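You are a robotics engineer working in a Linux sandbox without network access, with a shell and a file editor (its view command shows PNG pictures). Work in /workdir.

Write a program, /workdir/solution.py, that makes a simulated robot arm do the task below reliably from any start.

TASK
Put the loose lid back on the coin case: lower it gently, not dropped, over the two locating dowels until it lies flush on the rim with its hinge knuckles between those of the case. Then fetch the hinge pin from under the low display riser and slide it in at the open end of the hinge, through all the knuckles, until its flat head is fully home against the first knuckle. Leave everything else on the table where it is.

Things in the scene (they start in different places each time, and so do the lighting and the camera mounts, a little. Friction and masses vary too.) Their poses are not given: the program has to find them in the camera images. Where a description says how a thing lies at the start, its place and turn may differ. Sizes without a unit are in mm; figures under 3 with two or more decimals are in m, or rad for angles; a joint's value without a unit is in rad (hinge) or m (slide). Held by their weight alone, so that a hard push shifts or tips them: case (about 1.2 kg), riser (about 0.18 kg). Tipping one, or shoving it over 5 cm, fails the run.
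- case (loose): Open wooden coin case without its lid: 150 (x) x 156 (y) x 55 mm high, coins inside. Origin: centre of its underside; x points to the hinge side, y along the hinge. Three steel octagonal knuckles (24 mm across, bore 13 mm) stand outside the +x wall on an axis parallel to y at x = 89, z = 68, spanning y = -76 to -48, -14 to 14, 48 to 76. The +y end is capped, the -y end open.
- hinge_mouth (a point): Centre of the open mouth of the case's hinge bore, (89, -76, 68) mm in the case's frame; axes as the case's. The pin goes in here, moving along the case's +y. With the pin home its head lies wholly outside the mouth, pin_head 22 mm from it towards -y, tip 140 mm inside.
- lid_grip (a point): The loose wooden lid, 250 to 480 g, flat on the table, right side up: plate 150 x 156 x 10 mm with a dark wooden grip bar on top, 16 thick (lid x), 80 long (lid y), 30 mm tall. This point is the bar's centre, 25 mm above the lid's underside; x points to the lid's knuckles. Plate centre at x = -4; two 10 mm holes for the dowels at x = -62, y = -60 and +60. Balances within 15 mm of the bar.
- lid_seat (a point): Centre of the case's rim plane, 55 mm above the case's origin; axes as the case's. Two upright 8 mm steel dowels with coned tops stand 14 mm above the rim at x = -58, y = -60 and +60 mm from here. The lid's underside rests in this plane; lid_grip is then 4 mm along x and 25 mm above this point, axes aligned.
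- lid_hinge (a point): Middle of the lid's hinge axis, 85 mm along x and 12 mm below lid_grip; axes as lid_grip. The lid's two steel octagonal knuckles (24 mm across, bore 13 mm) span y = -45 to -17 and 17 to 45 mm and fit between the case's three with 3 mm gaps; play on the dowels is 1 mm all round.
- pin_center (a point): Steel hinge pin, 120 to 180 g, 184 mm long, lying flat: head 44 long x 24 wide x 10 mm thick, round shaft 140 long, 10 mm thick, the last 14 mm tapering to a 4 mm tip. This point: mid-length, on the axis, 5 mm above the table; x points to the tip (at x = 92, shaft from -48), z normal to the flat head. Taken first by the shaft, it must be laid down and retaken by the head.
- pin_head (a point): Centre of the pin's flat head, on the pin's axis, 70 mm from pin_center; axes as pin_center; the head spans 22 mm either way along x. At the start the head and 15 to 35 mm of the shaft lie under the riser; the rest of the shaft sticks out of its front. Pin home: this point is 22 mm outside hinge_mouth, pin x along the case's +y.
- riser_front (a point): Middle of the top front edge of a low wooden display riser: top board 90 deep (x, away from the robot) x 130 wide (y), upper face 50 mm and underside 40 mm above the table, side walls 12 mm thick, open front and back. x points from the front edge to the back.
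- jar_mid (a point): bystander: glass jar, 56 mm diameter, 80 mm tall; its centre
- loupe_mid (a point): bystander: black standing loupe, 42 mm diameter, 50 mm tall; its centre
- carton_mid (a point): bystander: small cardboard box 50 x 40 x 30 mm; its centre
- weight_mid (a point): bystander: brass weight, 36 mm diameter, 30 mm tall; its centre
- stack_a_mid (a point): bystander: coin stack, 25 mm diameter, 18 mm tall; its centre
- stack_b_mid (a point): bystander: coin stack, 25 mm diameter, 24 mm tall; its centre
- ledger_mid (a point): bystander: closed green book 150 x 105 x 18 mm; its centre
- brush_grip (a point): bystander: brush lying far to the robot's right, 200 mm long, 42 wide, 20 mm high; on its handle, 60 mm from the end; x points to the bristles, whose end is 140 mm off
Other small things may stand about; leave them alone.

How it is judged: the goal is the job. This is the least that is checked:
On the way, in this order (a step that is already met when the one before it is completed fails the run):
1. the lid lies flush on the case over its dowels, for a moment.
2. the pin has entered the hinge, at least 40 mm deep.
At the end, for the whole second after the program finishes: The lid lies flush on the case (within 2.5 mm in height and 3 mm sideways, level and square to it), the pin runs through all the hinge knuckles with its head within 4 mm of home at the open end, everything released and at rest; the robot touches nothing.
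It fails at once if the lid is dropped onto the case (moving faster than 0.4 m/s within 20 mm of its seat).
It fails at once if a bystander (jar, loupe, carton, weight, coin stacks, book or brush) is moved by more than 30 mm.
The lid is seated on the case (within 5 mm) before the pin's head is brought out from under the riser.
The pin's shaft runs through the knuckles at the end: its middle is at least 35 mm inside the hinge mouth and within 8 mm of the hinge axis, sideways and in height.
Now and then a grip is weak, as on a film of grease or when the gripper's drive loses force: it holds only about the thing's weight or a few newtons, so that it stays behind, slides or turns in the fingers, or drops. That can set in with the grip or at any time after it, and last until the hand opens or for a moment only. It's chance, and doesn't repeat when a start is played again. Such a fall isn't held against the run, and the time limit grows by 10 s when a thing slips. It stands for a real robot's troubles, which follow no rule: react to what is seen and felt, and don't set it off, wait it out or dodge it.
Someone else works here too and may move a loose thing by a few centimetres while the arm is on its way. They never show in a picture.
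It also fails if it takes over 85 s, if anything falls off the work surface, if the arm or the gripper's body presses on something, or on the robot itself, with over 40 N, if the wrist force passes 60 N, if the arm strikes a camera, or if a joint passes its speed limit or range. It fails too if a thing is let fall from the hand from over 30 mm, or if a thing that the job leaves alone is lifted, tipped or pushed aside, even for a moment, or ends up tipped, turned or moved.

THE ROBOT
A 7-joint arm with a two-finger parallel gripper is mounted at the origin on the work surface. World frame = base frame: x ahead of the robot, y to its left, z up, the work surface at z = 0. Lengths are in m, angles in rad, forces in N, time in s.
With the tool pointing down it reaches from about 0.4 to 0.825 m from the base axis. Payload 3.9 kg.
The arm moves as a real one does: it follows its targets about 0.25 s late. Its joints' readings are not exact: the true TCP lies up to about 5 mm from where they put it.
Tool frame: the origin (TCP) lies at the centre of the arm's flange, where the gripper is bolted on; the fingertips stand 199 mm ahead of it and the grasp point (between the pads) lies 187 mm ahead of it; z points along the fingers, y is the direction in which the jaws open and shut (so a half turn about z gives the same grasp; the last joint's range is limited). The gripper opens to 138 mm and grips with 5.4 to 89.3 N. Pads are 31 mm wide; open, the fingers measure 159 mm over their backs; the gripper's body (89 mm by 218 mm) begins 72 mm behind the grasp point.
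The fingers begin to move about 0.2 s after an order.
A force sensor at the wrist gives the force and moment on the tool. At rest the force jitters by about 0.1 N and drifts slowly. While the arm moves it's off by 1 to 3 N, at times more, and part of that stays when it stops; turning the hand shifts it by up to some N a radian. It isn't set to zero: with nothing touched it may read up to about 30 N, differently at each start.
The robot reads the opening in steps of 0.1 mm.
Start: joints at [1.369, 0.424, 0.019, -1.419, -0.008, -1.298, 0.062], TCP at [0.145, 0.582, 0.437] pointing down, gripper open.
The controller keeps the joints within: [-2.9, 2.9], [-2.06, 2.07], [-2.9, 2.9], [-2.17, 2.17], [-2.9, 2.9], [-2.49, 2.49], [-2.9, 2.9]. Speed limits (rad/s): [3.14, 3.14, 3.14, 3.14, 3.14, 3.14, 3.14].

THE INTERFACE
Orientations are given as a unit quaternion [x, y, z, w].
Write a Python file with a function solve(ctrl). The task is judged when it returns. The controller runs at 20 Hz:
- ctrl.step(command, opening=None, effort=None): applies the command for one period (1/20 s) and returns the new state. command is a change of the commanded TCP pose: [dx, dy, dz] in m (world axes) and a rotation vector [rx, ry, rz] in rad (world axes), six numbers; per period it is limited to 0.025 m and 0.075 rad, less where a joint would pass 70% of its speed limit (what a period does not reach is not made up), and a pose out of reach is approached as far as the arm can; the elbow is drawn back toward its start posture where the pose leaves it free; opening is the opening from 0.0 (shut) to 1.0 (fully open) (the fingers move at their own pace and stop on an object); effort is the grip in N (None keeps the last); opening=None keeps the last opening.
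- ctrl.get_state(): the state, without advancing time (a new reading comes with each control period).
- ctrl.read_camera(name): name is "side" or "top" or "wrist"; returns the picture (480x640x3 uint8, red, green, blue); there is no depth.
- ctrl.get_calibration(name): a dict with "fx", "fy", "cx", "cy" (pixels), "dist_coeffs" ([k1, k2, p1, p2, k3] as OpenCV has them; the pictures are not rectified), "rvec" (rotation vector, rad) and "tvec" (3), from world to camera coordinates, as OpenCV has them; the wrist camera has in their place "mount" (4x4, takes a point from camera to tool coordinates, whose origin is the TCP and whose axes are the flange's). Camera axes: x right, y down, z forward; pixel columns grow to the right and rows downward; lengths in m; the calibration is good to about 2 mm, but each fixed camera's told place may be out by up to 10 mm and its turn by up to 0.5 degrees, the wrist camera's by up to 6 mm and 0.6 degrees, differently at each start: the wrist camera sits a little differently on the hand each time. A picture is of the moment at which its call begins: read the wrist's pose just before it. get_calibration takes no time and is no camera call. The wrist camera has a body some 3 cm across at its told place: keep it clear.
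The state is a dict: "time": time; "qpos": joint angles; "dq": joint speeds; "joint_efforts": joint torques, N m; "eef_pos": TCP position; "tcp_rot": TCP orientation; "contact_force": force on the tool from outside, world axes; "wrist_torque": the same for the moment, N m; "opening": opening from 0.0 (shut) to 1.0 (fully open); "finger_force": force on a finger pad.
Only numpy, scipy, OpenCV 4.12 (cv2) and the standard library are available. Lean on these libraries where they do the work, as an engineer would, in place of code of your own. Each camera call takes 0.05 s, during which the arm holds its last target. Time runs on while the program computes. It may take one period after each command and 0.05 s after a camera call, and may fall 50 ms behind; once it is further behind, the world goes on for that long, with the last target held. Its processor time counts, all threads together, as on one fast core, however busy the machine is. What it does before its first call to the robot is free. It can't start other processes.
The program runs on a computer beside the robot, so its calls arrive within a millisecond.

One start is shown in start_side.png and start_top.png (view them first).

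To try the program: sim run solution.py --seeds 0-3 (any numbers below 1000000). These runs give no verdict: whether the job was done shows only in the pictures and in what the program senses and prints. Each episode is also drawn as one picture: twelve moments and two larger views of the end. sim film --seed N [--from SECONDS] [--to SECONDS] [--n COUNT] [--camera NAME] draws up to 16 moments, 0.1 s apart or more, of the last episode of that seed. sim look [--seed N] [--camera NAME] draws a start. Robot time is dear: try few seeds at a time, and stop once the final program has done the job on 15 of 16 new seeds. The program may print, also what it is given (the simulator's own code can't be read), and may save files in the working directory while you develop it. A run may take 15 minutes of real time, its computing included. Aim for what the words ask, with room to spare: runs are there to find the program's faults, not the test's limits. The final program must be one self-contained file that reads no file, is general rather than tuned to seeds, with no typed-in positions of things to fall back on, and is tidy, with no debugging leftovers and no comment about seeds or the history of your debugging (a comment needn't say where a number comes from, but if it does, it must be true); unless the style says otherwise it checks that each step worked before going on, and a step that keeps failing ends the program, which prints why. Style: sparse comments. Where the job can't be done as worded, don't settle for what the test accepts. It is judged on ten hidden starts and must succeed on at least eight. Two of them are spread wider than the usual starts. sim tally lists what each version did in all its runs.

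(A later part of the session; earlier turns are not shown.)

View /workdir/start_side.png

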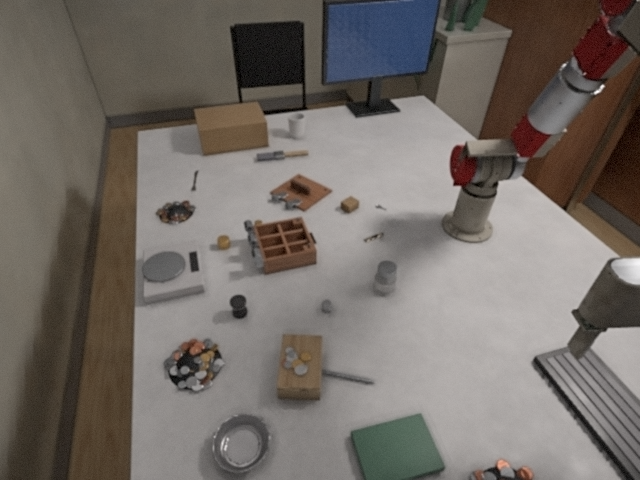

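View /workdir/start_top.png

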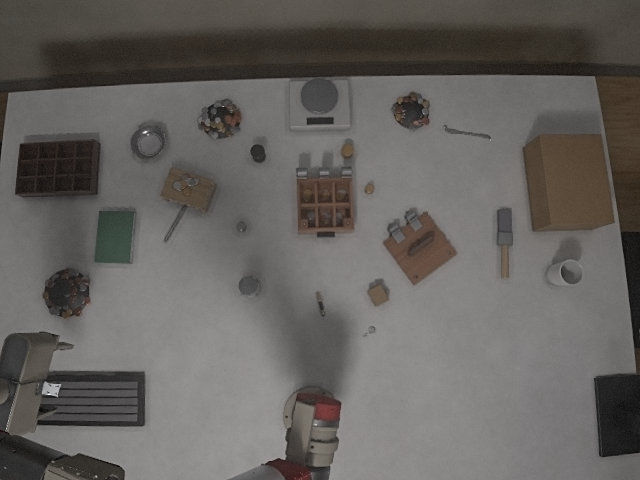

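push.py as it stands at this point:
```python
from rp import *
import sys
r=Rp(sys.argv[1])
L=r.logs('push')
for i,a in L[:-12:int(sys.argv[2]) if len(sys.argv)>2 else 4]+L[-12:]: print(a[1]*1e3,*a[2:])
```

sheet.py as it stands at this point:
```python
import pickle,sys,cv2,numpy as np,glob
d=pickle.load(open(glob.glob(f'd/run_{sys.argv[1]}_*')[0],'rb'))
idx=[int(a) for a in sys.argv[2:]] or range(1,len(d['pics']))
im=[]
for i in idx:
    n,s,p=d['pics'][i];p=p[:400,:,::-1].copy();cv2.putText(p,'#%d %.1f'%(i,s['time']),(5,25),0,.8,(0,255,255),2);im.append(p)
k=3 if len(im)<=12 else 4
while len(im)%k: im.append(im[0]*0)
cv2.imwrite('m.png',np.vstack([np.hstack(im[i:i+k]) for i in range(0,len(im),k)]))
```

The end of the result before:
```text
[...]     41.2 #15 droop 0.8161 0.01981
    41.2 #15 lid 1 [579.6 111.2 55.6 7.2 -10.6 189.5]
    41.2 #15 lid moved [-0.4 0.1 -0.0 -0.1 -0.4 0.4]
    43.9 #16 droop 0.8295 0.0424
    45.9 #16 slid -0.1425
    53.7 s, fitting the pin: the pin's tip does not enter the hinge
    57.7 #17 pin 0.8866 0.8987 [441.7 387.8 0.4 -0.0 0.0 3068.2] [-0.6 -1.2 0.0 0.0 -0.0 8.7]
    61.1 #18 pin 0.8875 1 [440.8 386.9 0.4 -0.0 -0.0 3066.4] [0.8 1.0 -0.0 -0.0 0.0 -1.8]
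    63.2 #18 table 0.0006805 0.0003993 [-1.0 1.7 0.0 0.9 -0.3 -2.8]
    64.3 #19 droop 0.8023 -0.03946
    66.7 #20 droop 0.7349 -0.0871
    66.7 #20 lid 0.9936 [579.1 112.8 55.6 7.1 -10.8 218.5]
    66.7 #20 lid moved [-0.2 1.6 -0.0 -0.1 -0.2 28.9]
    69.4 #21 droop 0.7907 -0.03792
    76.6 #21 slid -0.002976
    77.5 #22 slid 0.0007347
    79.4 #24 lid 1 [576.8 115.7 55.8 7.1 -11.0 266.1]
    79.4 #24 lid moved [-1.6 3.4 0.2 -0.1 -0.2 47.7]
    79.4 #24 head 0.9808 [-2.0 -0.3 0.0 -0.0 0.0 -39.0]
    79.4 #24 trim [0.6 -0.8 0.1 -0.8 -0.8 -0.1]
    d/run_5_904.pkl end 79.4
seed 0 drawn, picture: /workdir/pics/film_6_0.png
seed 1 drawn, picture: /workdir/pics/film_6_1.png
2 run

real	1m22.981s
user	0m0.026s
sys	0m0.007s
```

```bash
cd /workdir; python3 push.py 4 4; echo; python3 push.py 5 4; python3 sheet.py 5 11 12 13 14 15 16 19 20 21 22 23 24; cp m.png m2.png; python3 sheet.py 4 12 13 15 16 17 18 19 20 21
```

View /workdir/m.png

View /workdir/m2.png

```text
[-169.47    0.47   -1.58    1.9    -0.53   -2.48] [-0.03 -0.04 -0.09] [ 0.01 -0.01  0.  ] [ 0.    0.01 -0.  ]
[-172.07    1.95   -2.5     2.68   -0.89   -8.88] [0.03 0.1  0.02] [-0.02  0.01 -0.02] [-0. -0. -0.]
[-165.95    0.86   -1.97    1.54   -1.22   -5.44] [-0.15  0.05 -0.25] [-0.   -0.06 -0.01] [0.01 0.01 0.  ]
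[-157.3    -1.05   -0.11   -0.52   -0.3     2.47] [-0.06  0.03  0.09] [-0. -0. -0.] [ 0.   -0.01  0.  ]
[-150.11   -2.08    0.53   -1.17   -0.3     7.47] [ 0.15 -0.08  0.06] [0.01 0.03 0.02] [-0.   -0.01  0.  ]
[-150.36   -0.66    0.65   -0.98    0.5     1.28] [-0.14 -0.1   0.15] [0.02 0.01 0.01] [-0.    0.01 -0.  ]
[-149.78    0.47    0.61   -0.91    0.32   -4.19] [ 0.17  0.03 -0.01] [-0.    0.03 -0.01] [ 0. -0. -0.]
[-147.6     1.06    0.57   -0.68    0.79   -6.67] [-0.31  0.07 -0.13] [-0.01 -0.06 -0.02] [ 0.01  0.03 -0.  ]
[-139.31   -0.24    0.49   -0.89   -0.27   -0.8 ] [-0.07  0.29 -0.21] [-0.05 -0.05 -0.05] [ 0. -0. -0.]
[-132.49   -1.07    0.5    -0.82    0.03    3.85] [-0.21  0.19 -0.47] [-0.04 -0.12 -0.03] [ 0.  0. -0.]
[-127.27   -1.39    0.49   -0.78    0.07    5.76] [-0.34  0.07 -0.42] [-0.02 -0.13 -0.01] [-0.01 -0.   -0.  ]
[-126.03   -0.59    0.5    -0.7     0.37    1.71] [ 0.13 -0.15 -0.19] [ 0.02 -0.03  0.01] [-0.01 -0.02 -0.02]
[-124.38    0.06    0.5    -0.72    0.25   -2.05] [-0.27 -0.03 -0.27] [ 0.01 -0.09 -0.  ] [ 0.    0.01 -0.01]
[-121.06    0.23    0.49   -0.76    0.17   -3.17] [-0.37  0.1  -0.33] [-0.02 -0.1  -0.01] [0.   0.02 0.  ]
[-116.1    -0.04    0.5    -0.79    0.09   -1.73] [-0.36  0.16 -0.23] [-0.03 -0.09 -0.02] [-0.    0.01  0.  ]
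[-111.04   -0.3     0.49   -0.78    0.15   -0.25] [-0.51  0.01 -0.72] [-0.01 -0.2  -0.  ] [-0.    0.01  0.  ]
[-105.21   -0.29    0.48   -0.75    0.15   -0.28] [-0.48 -0.09 -0.43] [ 0.02 -0.15  0.01] [0.   0.01 0.  ]
[-98.09  -0.44   0.5   -0.97   0.06  -3.11] [-0.27 -0.25 -0.05] [ 0.04 -0.06  0.03] [-0.01  0.   -0.  ]
[-91.08  -0.86   0.49  -2.2    0.06  -1.44] [-0.63 -0.27  0.08] [ 0.04 -0.11  0.03] [-0.01  0.   -0.01]
[-84.24  -0.82   0.53  -2.12   0.4   -0.74] [-0.16  0.29  0.12] [-0.09 -0.02 -0.07] [-0.03 -0.01 -0.03]
[-77.18  -0.67   0.57  -1.66   0.17  -0.56] [-0.2  -0.05 -0.08] [-0.06 -0.07 -0.05] [-0.07 -0.02 -0.05]
[-70.13  -0.57   0.56  -1.38  -0.03  -0.5 ] [-0.56 -0.58  0.25] [ 0.02 -0.12  0.02] [-0.09 -0.04 -0.06]
[-63.29  -0.53   0.58  -1.26   0.34  -0.23] [-0.45 -0.58  0.4 ] [-0.01 -0.08 -0.  ] [-0.12 -0.04 -0.08]
[-56.32  -0.49   0.55  -1.14   0.22  -0.28] [-0.56 -0.3   0.57] [-0.08 -0.08 -0.05] [-0.14 -0.04 -0.09]
[-49.43  -0.44   0.53  -1.07   0.13  -0.5 ] [-0.13 -0.96  0.48] [ 0.03 -0.01  0.03] [-0.15 -0.05 -0.09]
[-42.79  -0.38   0.51  -0.98   0.06  -1.04] [-0.45 -0.54  0.84] [-0.04 -0.03 -0.03] [-0.15 -0.04 -0.09]
[-36.49  -0.27   0.51  -0.86   0.15  -2.09] [-0.14 -0.63  1.06] [-0.05  0.06 -0.02] [-0.17 -0.04 -0.09]
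[-28.72  -0.35   0.57  -0.7    0.41  -0.68] [-0.39 -0.43  0.75] [-0.08 -0.05 -0.05] [-0.16 -0.06 -0.1 ]
[-21.35  -0.4    0.61  -0.68   0.4   -0.1 ] [-0.15 -0.46  0.59] [-0.07 -0.04 -0.07] [-0.16 -0.07 -0.11]
[-14.29  -0.43   0.63  -0.72   0.4    0.03] [-0.31 -0.71  0.52] [-0.02 -0.06 -0.03] [-0.16 -0.06 -0.1 ]
[-7.88 -0.49  0.65 -0.76  0.22  0.61] [-0.44 -0.67  0.67] [-0.03 -0.08 -0.03] [-0.16 -0.06 -0.1 ]
[-5.02 -0.54  0.6  -0.71 -0.09  1.  ] [-0.02 -0.77  0.35] [-0.01 -0.04 -0.03] [-0.16 -0.07 -0.11]
[-4.05 -0.46  0.58 -0.64 -0.04 -0.12] [-0.29 -0.77  0.36] [ 0.01 -0.08 -0.02] [-0.14 -0.06 -0.1 ]
[-3.62 -0.57  0.66 -0.94  1.48 -0.28] [-2.07 -0.82  0.17] [ 0.   -0.05 -0.02] [-0.16  0.33 -0.1 ]
[-2.28 -0.72  0.81 -1.11  2.85  3.04] [-0.07  0.   -0.06] [-0.01  0.01 -0.02] [-0.01  0.03 -0.02]
[-2.28 -0.71  0.79 -1.16  2.15  2.83] [-0.04 -0.02 -0.01] [-0.01  0.02 -0.02] [-0.02  0.03 -0.03]
[-2.28 -0.68  0.79 -1.15  1.83  2.45] [-0.12 -0.02  0.  ] [-0.01  0.01 -0.02] [-0.02  0.03 -0.03]
[-2.27 -0.68  0.79 -1.14  1.94  2.62] [-0.15  0.01  0.01] [-0.02  0.01 -0.02] [-0.02  0.04 -0.02]
[-2.27 -0.67  0.78 -1.12  1.85  2.52] [-0.16  0.01  0.08] [-0.02  0.01 -0.01] [-0.02  0.03 -0.01]
[-2.27 -0.67  0.78 -1.11  1.89  2.56] [-0.19  0.01  0.09] [-0.02  0.01 -0.02] [-0.01  0.04 -0.02]
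[-2.28 -0.67  0.79 -1.11  1.93  2.31] [-0.23 -0.02  0.11] [-0.01  0.01 -0.01] [-0.01  0.04 -0.01]
[-2.28 -0.63  0.77 -1.01  1.89  1.58] [-0.23  0.    0.14] [-0.    0.01 -0.01] [-0.    0.04 -0.01]
[-2.29 -0.62  0.78 -0.95  1.99  0.97] [-0.25  0.01  0.18] [ 0.01  0.01 -0.  ] [ 0.01  0.04 -0.  ]
[-2.28 -0.57  0.76 -0.84  1.98  0.14] [-0.3   0.08  0.23] [ 0.01  0.   -0.  ] [0.03 0.04 0.01]
[-2.3  -0.58  0.79 -0.75  2.8   0.28] [-0.34  0.16  0.25] [ 0.02 -0.01 -0.01] [0.05 0.03 0.01]
[-2.12 -0.65  0.8  -0.8   3.29  0.35] [-0.4   0.16  0.33] [ 0.03  0.01 -0.  ] [0.06 0.05 0.01]

[-171.24    1.21   -0.4     0.51    0.02   -4.73] [ 0.05 -0.03  0.06] [0.   0.02 0.  ] [-0.   -0.01 -0.  ]
[-171.99    1.88    0.51   -0.48    0.78   -7.7 ] [-0.12  0.11 -0.01] [-0.01 -0.01 -0.02] [0.01 0.02 0.  ]
[-164.71    0.38    0.68   -1.     -0.1    -2.71] [ 0.3  -0.03 -0.17] [0.   0.   0.01] [-0.   -0.02  0.  ]
[-158.72   -0.38    0.68   -0.9     0.04    0.44] [-0.02 -0.19 -0.03] [ 0.04 -0.01  0.03] [-0. -0. -0.]
[-154.22   -0.55    0.63   -0.77    0.18    1.27] [-0.06 -0.03 -0.19] [ 0.   -0.05  0.  ] [-0. -0. -0.]
[-150.39   -0.46    0.56   -0.67    0.2     1.02] [-0.18 -0.01  0.07] [-0.   -0.03  0.  ] [-0. -0. -0.]
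[-146.54   -0.38    0.52   -0.61    0.18    0.79] [0.21 0.3  0.31] [-0.05  0.09 -0.05] [ 0.01 -0.    0.  ]
[-143.16   -0.44    0.54   -0.94    1.46    1.13] [ 0.08 -0.1   0.43] [0.04 0.14 0.02] [ 0.02  0.06 -0.  ]
[-171.44    0.79   -0.41   -0.31    0.12   -4.76] [0.09 0.04 0.02] [-0.01  0.02 -0.01] [ 0. -0. -0.]
[-172.37    2.02    0.45   -0.19    0.63   -8.13] [-0.23 -0.01 -0.01] [ 0.02 -0.02  0.  ] [ 0.02  0.02 -0.  ]
[-164.97    0.24    0.63   -1.16   -0.23   -2.97] [ 0.35 -0.05 -0.13] [-0.    0.02  0.01] [-0.01 -0.02  0.  ]
[-158.95   -0.58    0.64   -1.07   -0.03    0.23] [-0.12 -0.25  0.21] [0.05 0.01 0.04] [-0.   -0.01 -0.  ]
[-154.37   -0.75    0.58   -0.9     0.09    1.14] [ 0.02  0.04 -0.04] [-0.01 -0.01 -0.01] [-0. -0. -0.]
[-150.54   -0.64    0.53   -0.8     0.15    0.92] [-0.04  0.05 -0.07] [-0.01 -0.02 -0.01] [0. 0. 0.]
[-146.69   -0.55    0.48   -0.75    0.12    0.66] [-0.13 -0.08 -0.13] [ 0.02 -0.04  0.01] [ 0.  0. -0.]
[-142.76   -0.48    0.44   -0.67    0.1     0.53] [-0.02 -0.25 -0.12] [ 0.05 -0.03  0.03] [ 0.   -0.   -0.01]
[-138.77   -0.45    0.4    -0.63    0.08    0.48] [-0.3   0.02  0.14] [-0.01 -0.03 -0.01] [-0.  0. -0.]
[-134.76   -0.44    0.39   -0.62    0.09    0.49] [-0.57  0.31 -0.12] [-0.06 -0.13 -0.05] [ 0.  0. -0.]
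[-130.77   -0.43    0.38   -0.61    0.08    0.47] [ 0.11  0.05 -0.05] [-0.    0.01 -0.01] [ 0.01 -0.   -0.01]
[-126.75   -0.44    0.39   -0.61    0.08    0.49] [-0.11 -0.5   0.17] [0.09 0.01 0.06] [-0.    0.   -0.01]
[-122.76   -0.44    0.4    -0.62    0.08    0.49] [-0.11 -0.29  0.46] [0.05 0.05 0.04] [-0.   -0.   -0.01]
[-118.76   -0.44    0.4    -0.61    0.09    0.5 ] [ 0.04 -0.32  0.09] [0.06 0.02 0.04] [ 0. -0. -0.]
[-114.76   -0.44    0.39   -0.61    0.08    0.5 ] [-0.13  0.06  0.19] [-0.01 -0.   -0.01] [ 0.01 -0.    0.  ]
[-110.57   -0.39    0.38   -0.6     0.17    0.24] [-0.12  0.17  0.16] [-0.04  0.   -0.03] [-0.    0.01 -0.  ]
[-104.24   -0.4     0.4    -0.64    0.04    0.23] [-0.15 -0.09  0.37] [0.02 0.03 0.01] [ 0.01  0.01 -0.  ]
[-97.23  -0.58   0.61  -1.     0.15  -0.97] [ 0.08 -0.07  0.73] [0.01 0.09 0.  ] [-0.   -0.03 -0.01]
[-90.21  -0.54   0.55  -0.89   0.12  -1.27] [-0.3   0.05  0.86] [-0.02  0.   -0.01] [-0.01 -0.06 -0.01]
[-83.22  -0.5    0.53  -0.77   0.12  -1.72] [ 0.01 -0.11  0.44] [ 0.01 -0.    0.  ] [-0.01 -0.07 -0.01]
[-76.24  -0.61   0.52  -1.05   0.15  -1.  ] [-0.01 -0.28  0.73] [0.03 0.03 0.02] [-0.03 -0.06 -0.02]
[-69.27  -0.76   0.53  -1.52   0.26  -0.14] [0.02 0.01 0.81] [-0.03  0.04 -0.03] [-0.02 -0.07 -0.03]
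[-62.29  -0.82   0.53  -1.69   0.31   0.22] [-0.47  0.01  0.85] [-0.03 -0.06 -0.03] [-0.02 -0.07 -0.03]
[-55.23  -0.71   0.56  -1.31   0.17   0.1 ] [-0.23 -0.05  0.86] [-0.06 -0.   -0.04] [-0.06 -0.06 -0.04]
[-48.2   -0.64   0.61  -1.09   0.13   0.15] [-0.21 -0.48  0.91] [-0.01  0.03 -0.01] [-0.1  -0.04 -0.07]
[-41.22  -0.58   0.69  -0.94   0.13   0.31] [ 0.02 -0.24  0.4 ] [-0.07  0.02 -0.05] [-0.12 -0.03 -0.08]
[-34.24  -0.52   0.69  -0.81   0.1    0.05] [-0.54 -0.34  0.45] [-0.07 -0.11 -0.05] [-0.14 -0.05 -0.09]
[-27.26  -0.55   0.74  -0.89   0.13   0.15] [-0.   -0.76  1.03] [-0.01  0.04 -0.03] [-0.16 -0.07 -0.12]
[-20.26  -0.53   0.77  -0.83   0.14   0.25] [ 0.07 -0.65  1.14] [-0.05  0.06 -0.06] [-0.17 -0.07 -0.12]
[-13.22  -0.51   0.84  -0.69   0.14   0.47] [-0.1  -0.97  0.97] [ 0.02  0.02 -0.03] [-0.17 -0.06 -0.13]
[-7.41 -0.62  0.9  -0.59  0.07  1.55] [-0.1  -0.74  1.18] [-0.03  0.01 -0.05] [-0.17 -0.09 -0.12]
[-5.43 -0.59  0.95 -0.46  0.15  1.23] [-0.11 -1.05  1.3 ] [ 0.03  0.03 -0.02] [-0.17 -0.08 -0.12]
[-4.95 -0.38  1.03 -0.27  0.07 -0.29] [ 0.12 -0.85  1.09] [ 0.02  0.06 -0.01] [-0.14 -0.07 -0.1 ]
[-4.8  -0.35  1.27 -0.23  2.16 -0.58] [-1.53 -0.59  0.75] [-0.01  0.   -0.04] [-0.12  0.23 -0.1 ]
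[-2.98 -0.44  1.3  -0.25  2.66  0.88] [-2.55 -0.48  0.14] [-0.04  0.04  0.02] [-0.14  0.52 -0.02]
[-2.1  -0.53  1.36 -0.28  2.43  3.06] [-0.   -0.19 -0.03] [ 0.02 -0.01  0.02] [-0.02 -0.01  0.  ]
[-2.09 -0.52  1.34 -0.34  1.87  2.79] [-0.1  -0.18  0.03] [ 0.02 -0.01  0.02] [-0.01  0.    0.  ]
[-2.09 -0.52  1.33 -0.32  1.85  2.89] [-0.18 -0.14  0.16] [ 0.03 -0.01  0.02] [0.   0.01 0.  ]
[-2.08 -0.54  1.34 -0.29  2.06  3.19] [-0.2  -0.08  0.31] [0.03 0.   0.02] [0.02 0.01 0.01]
[-2.08 -0.54  1.34 -0.27  2.08  3.23] [-0.26 -0.01  0.36] [0.04 0.01 0.01] [0.03 0.02 0.01]
[-2.09 -0.54  1.33 -0.26  2.11  3.28] [-0.21 -0.    0.44] [0.04 0.02 0.01] [0.04 0.02 0.01]
[-2.09 -0.53  1.34 -0.2   2.22  2.69] [-0.15  0.1   0.43] [0.03 0.04 0.  ] [0.05 0.02 0.01]
[-2.1  -0.51  1.33 -0.14  2.23  2.09] [-0.16  0.19  0.48] [0.02 0.04 0.  ] [0.06 0.02 0.02]
[-2.11 -0.51  1.34 -0.15  2.26  2.38] [-0.14  0.28  0.56] [ 0.01  0.05 -0.01] [0.07 0.02 0.02]
[-2.1  -0.51  1.34 -0.14  2.31  2.21] [-0.15  0.37  0.57] [ 0.    0.04 -0.01] [0.07 0.02 0.03]
[-2.1  -0.51  1.34  0.02  2.9   2.28] [-0.18  0.39  0.58] [ 0.01  0.04 -0.01] [0.08 0.02 0.02]
[-1.91 -0.6   1.37 -0.07  3.33  2.37] [-0.13  0.39  0.58] [-0.    0.06 -0.02] [0.07 0.03 0.02]
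```

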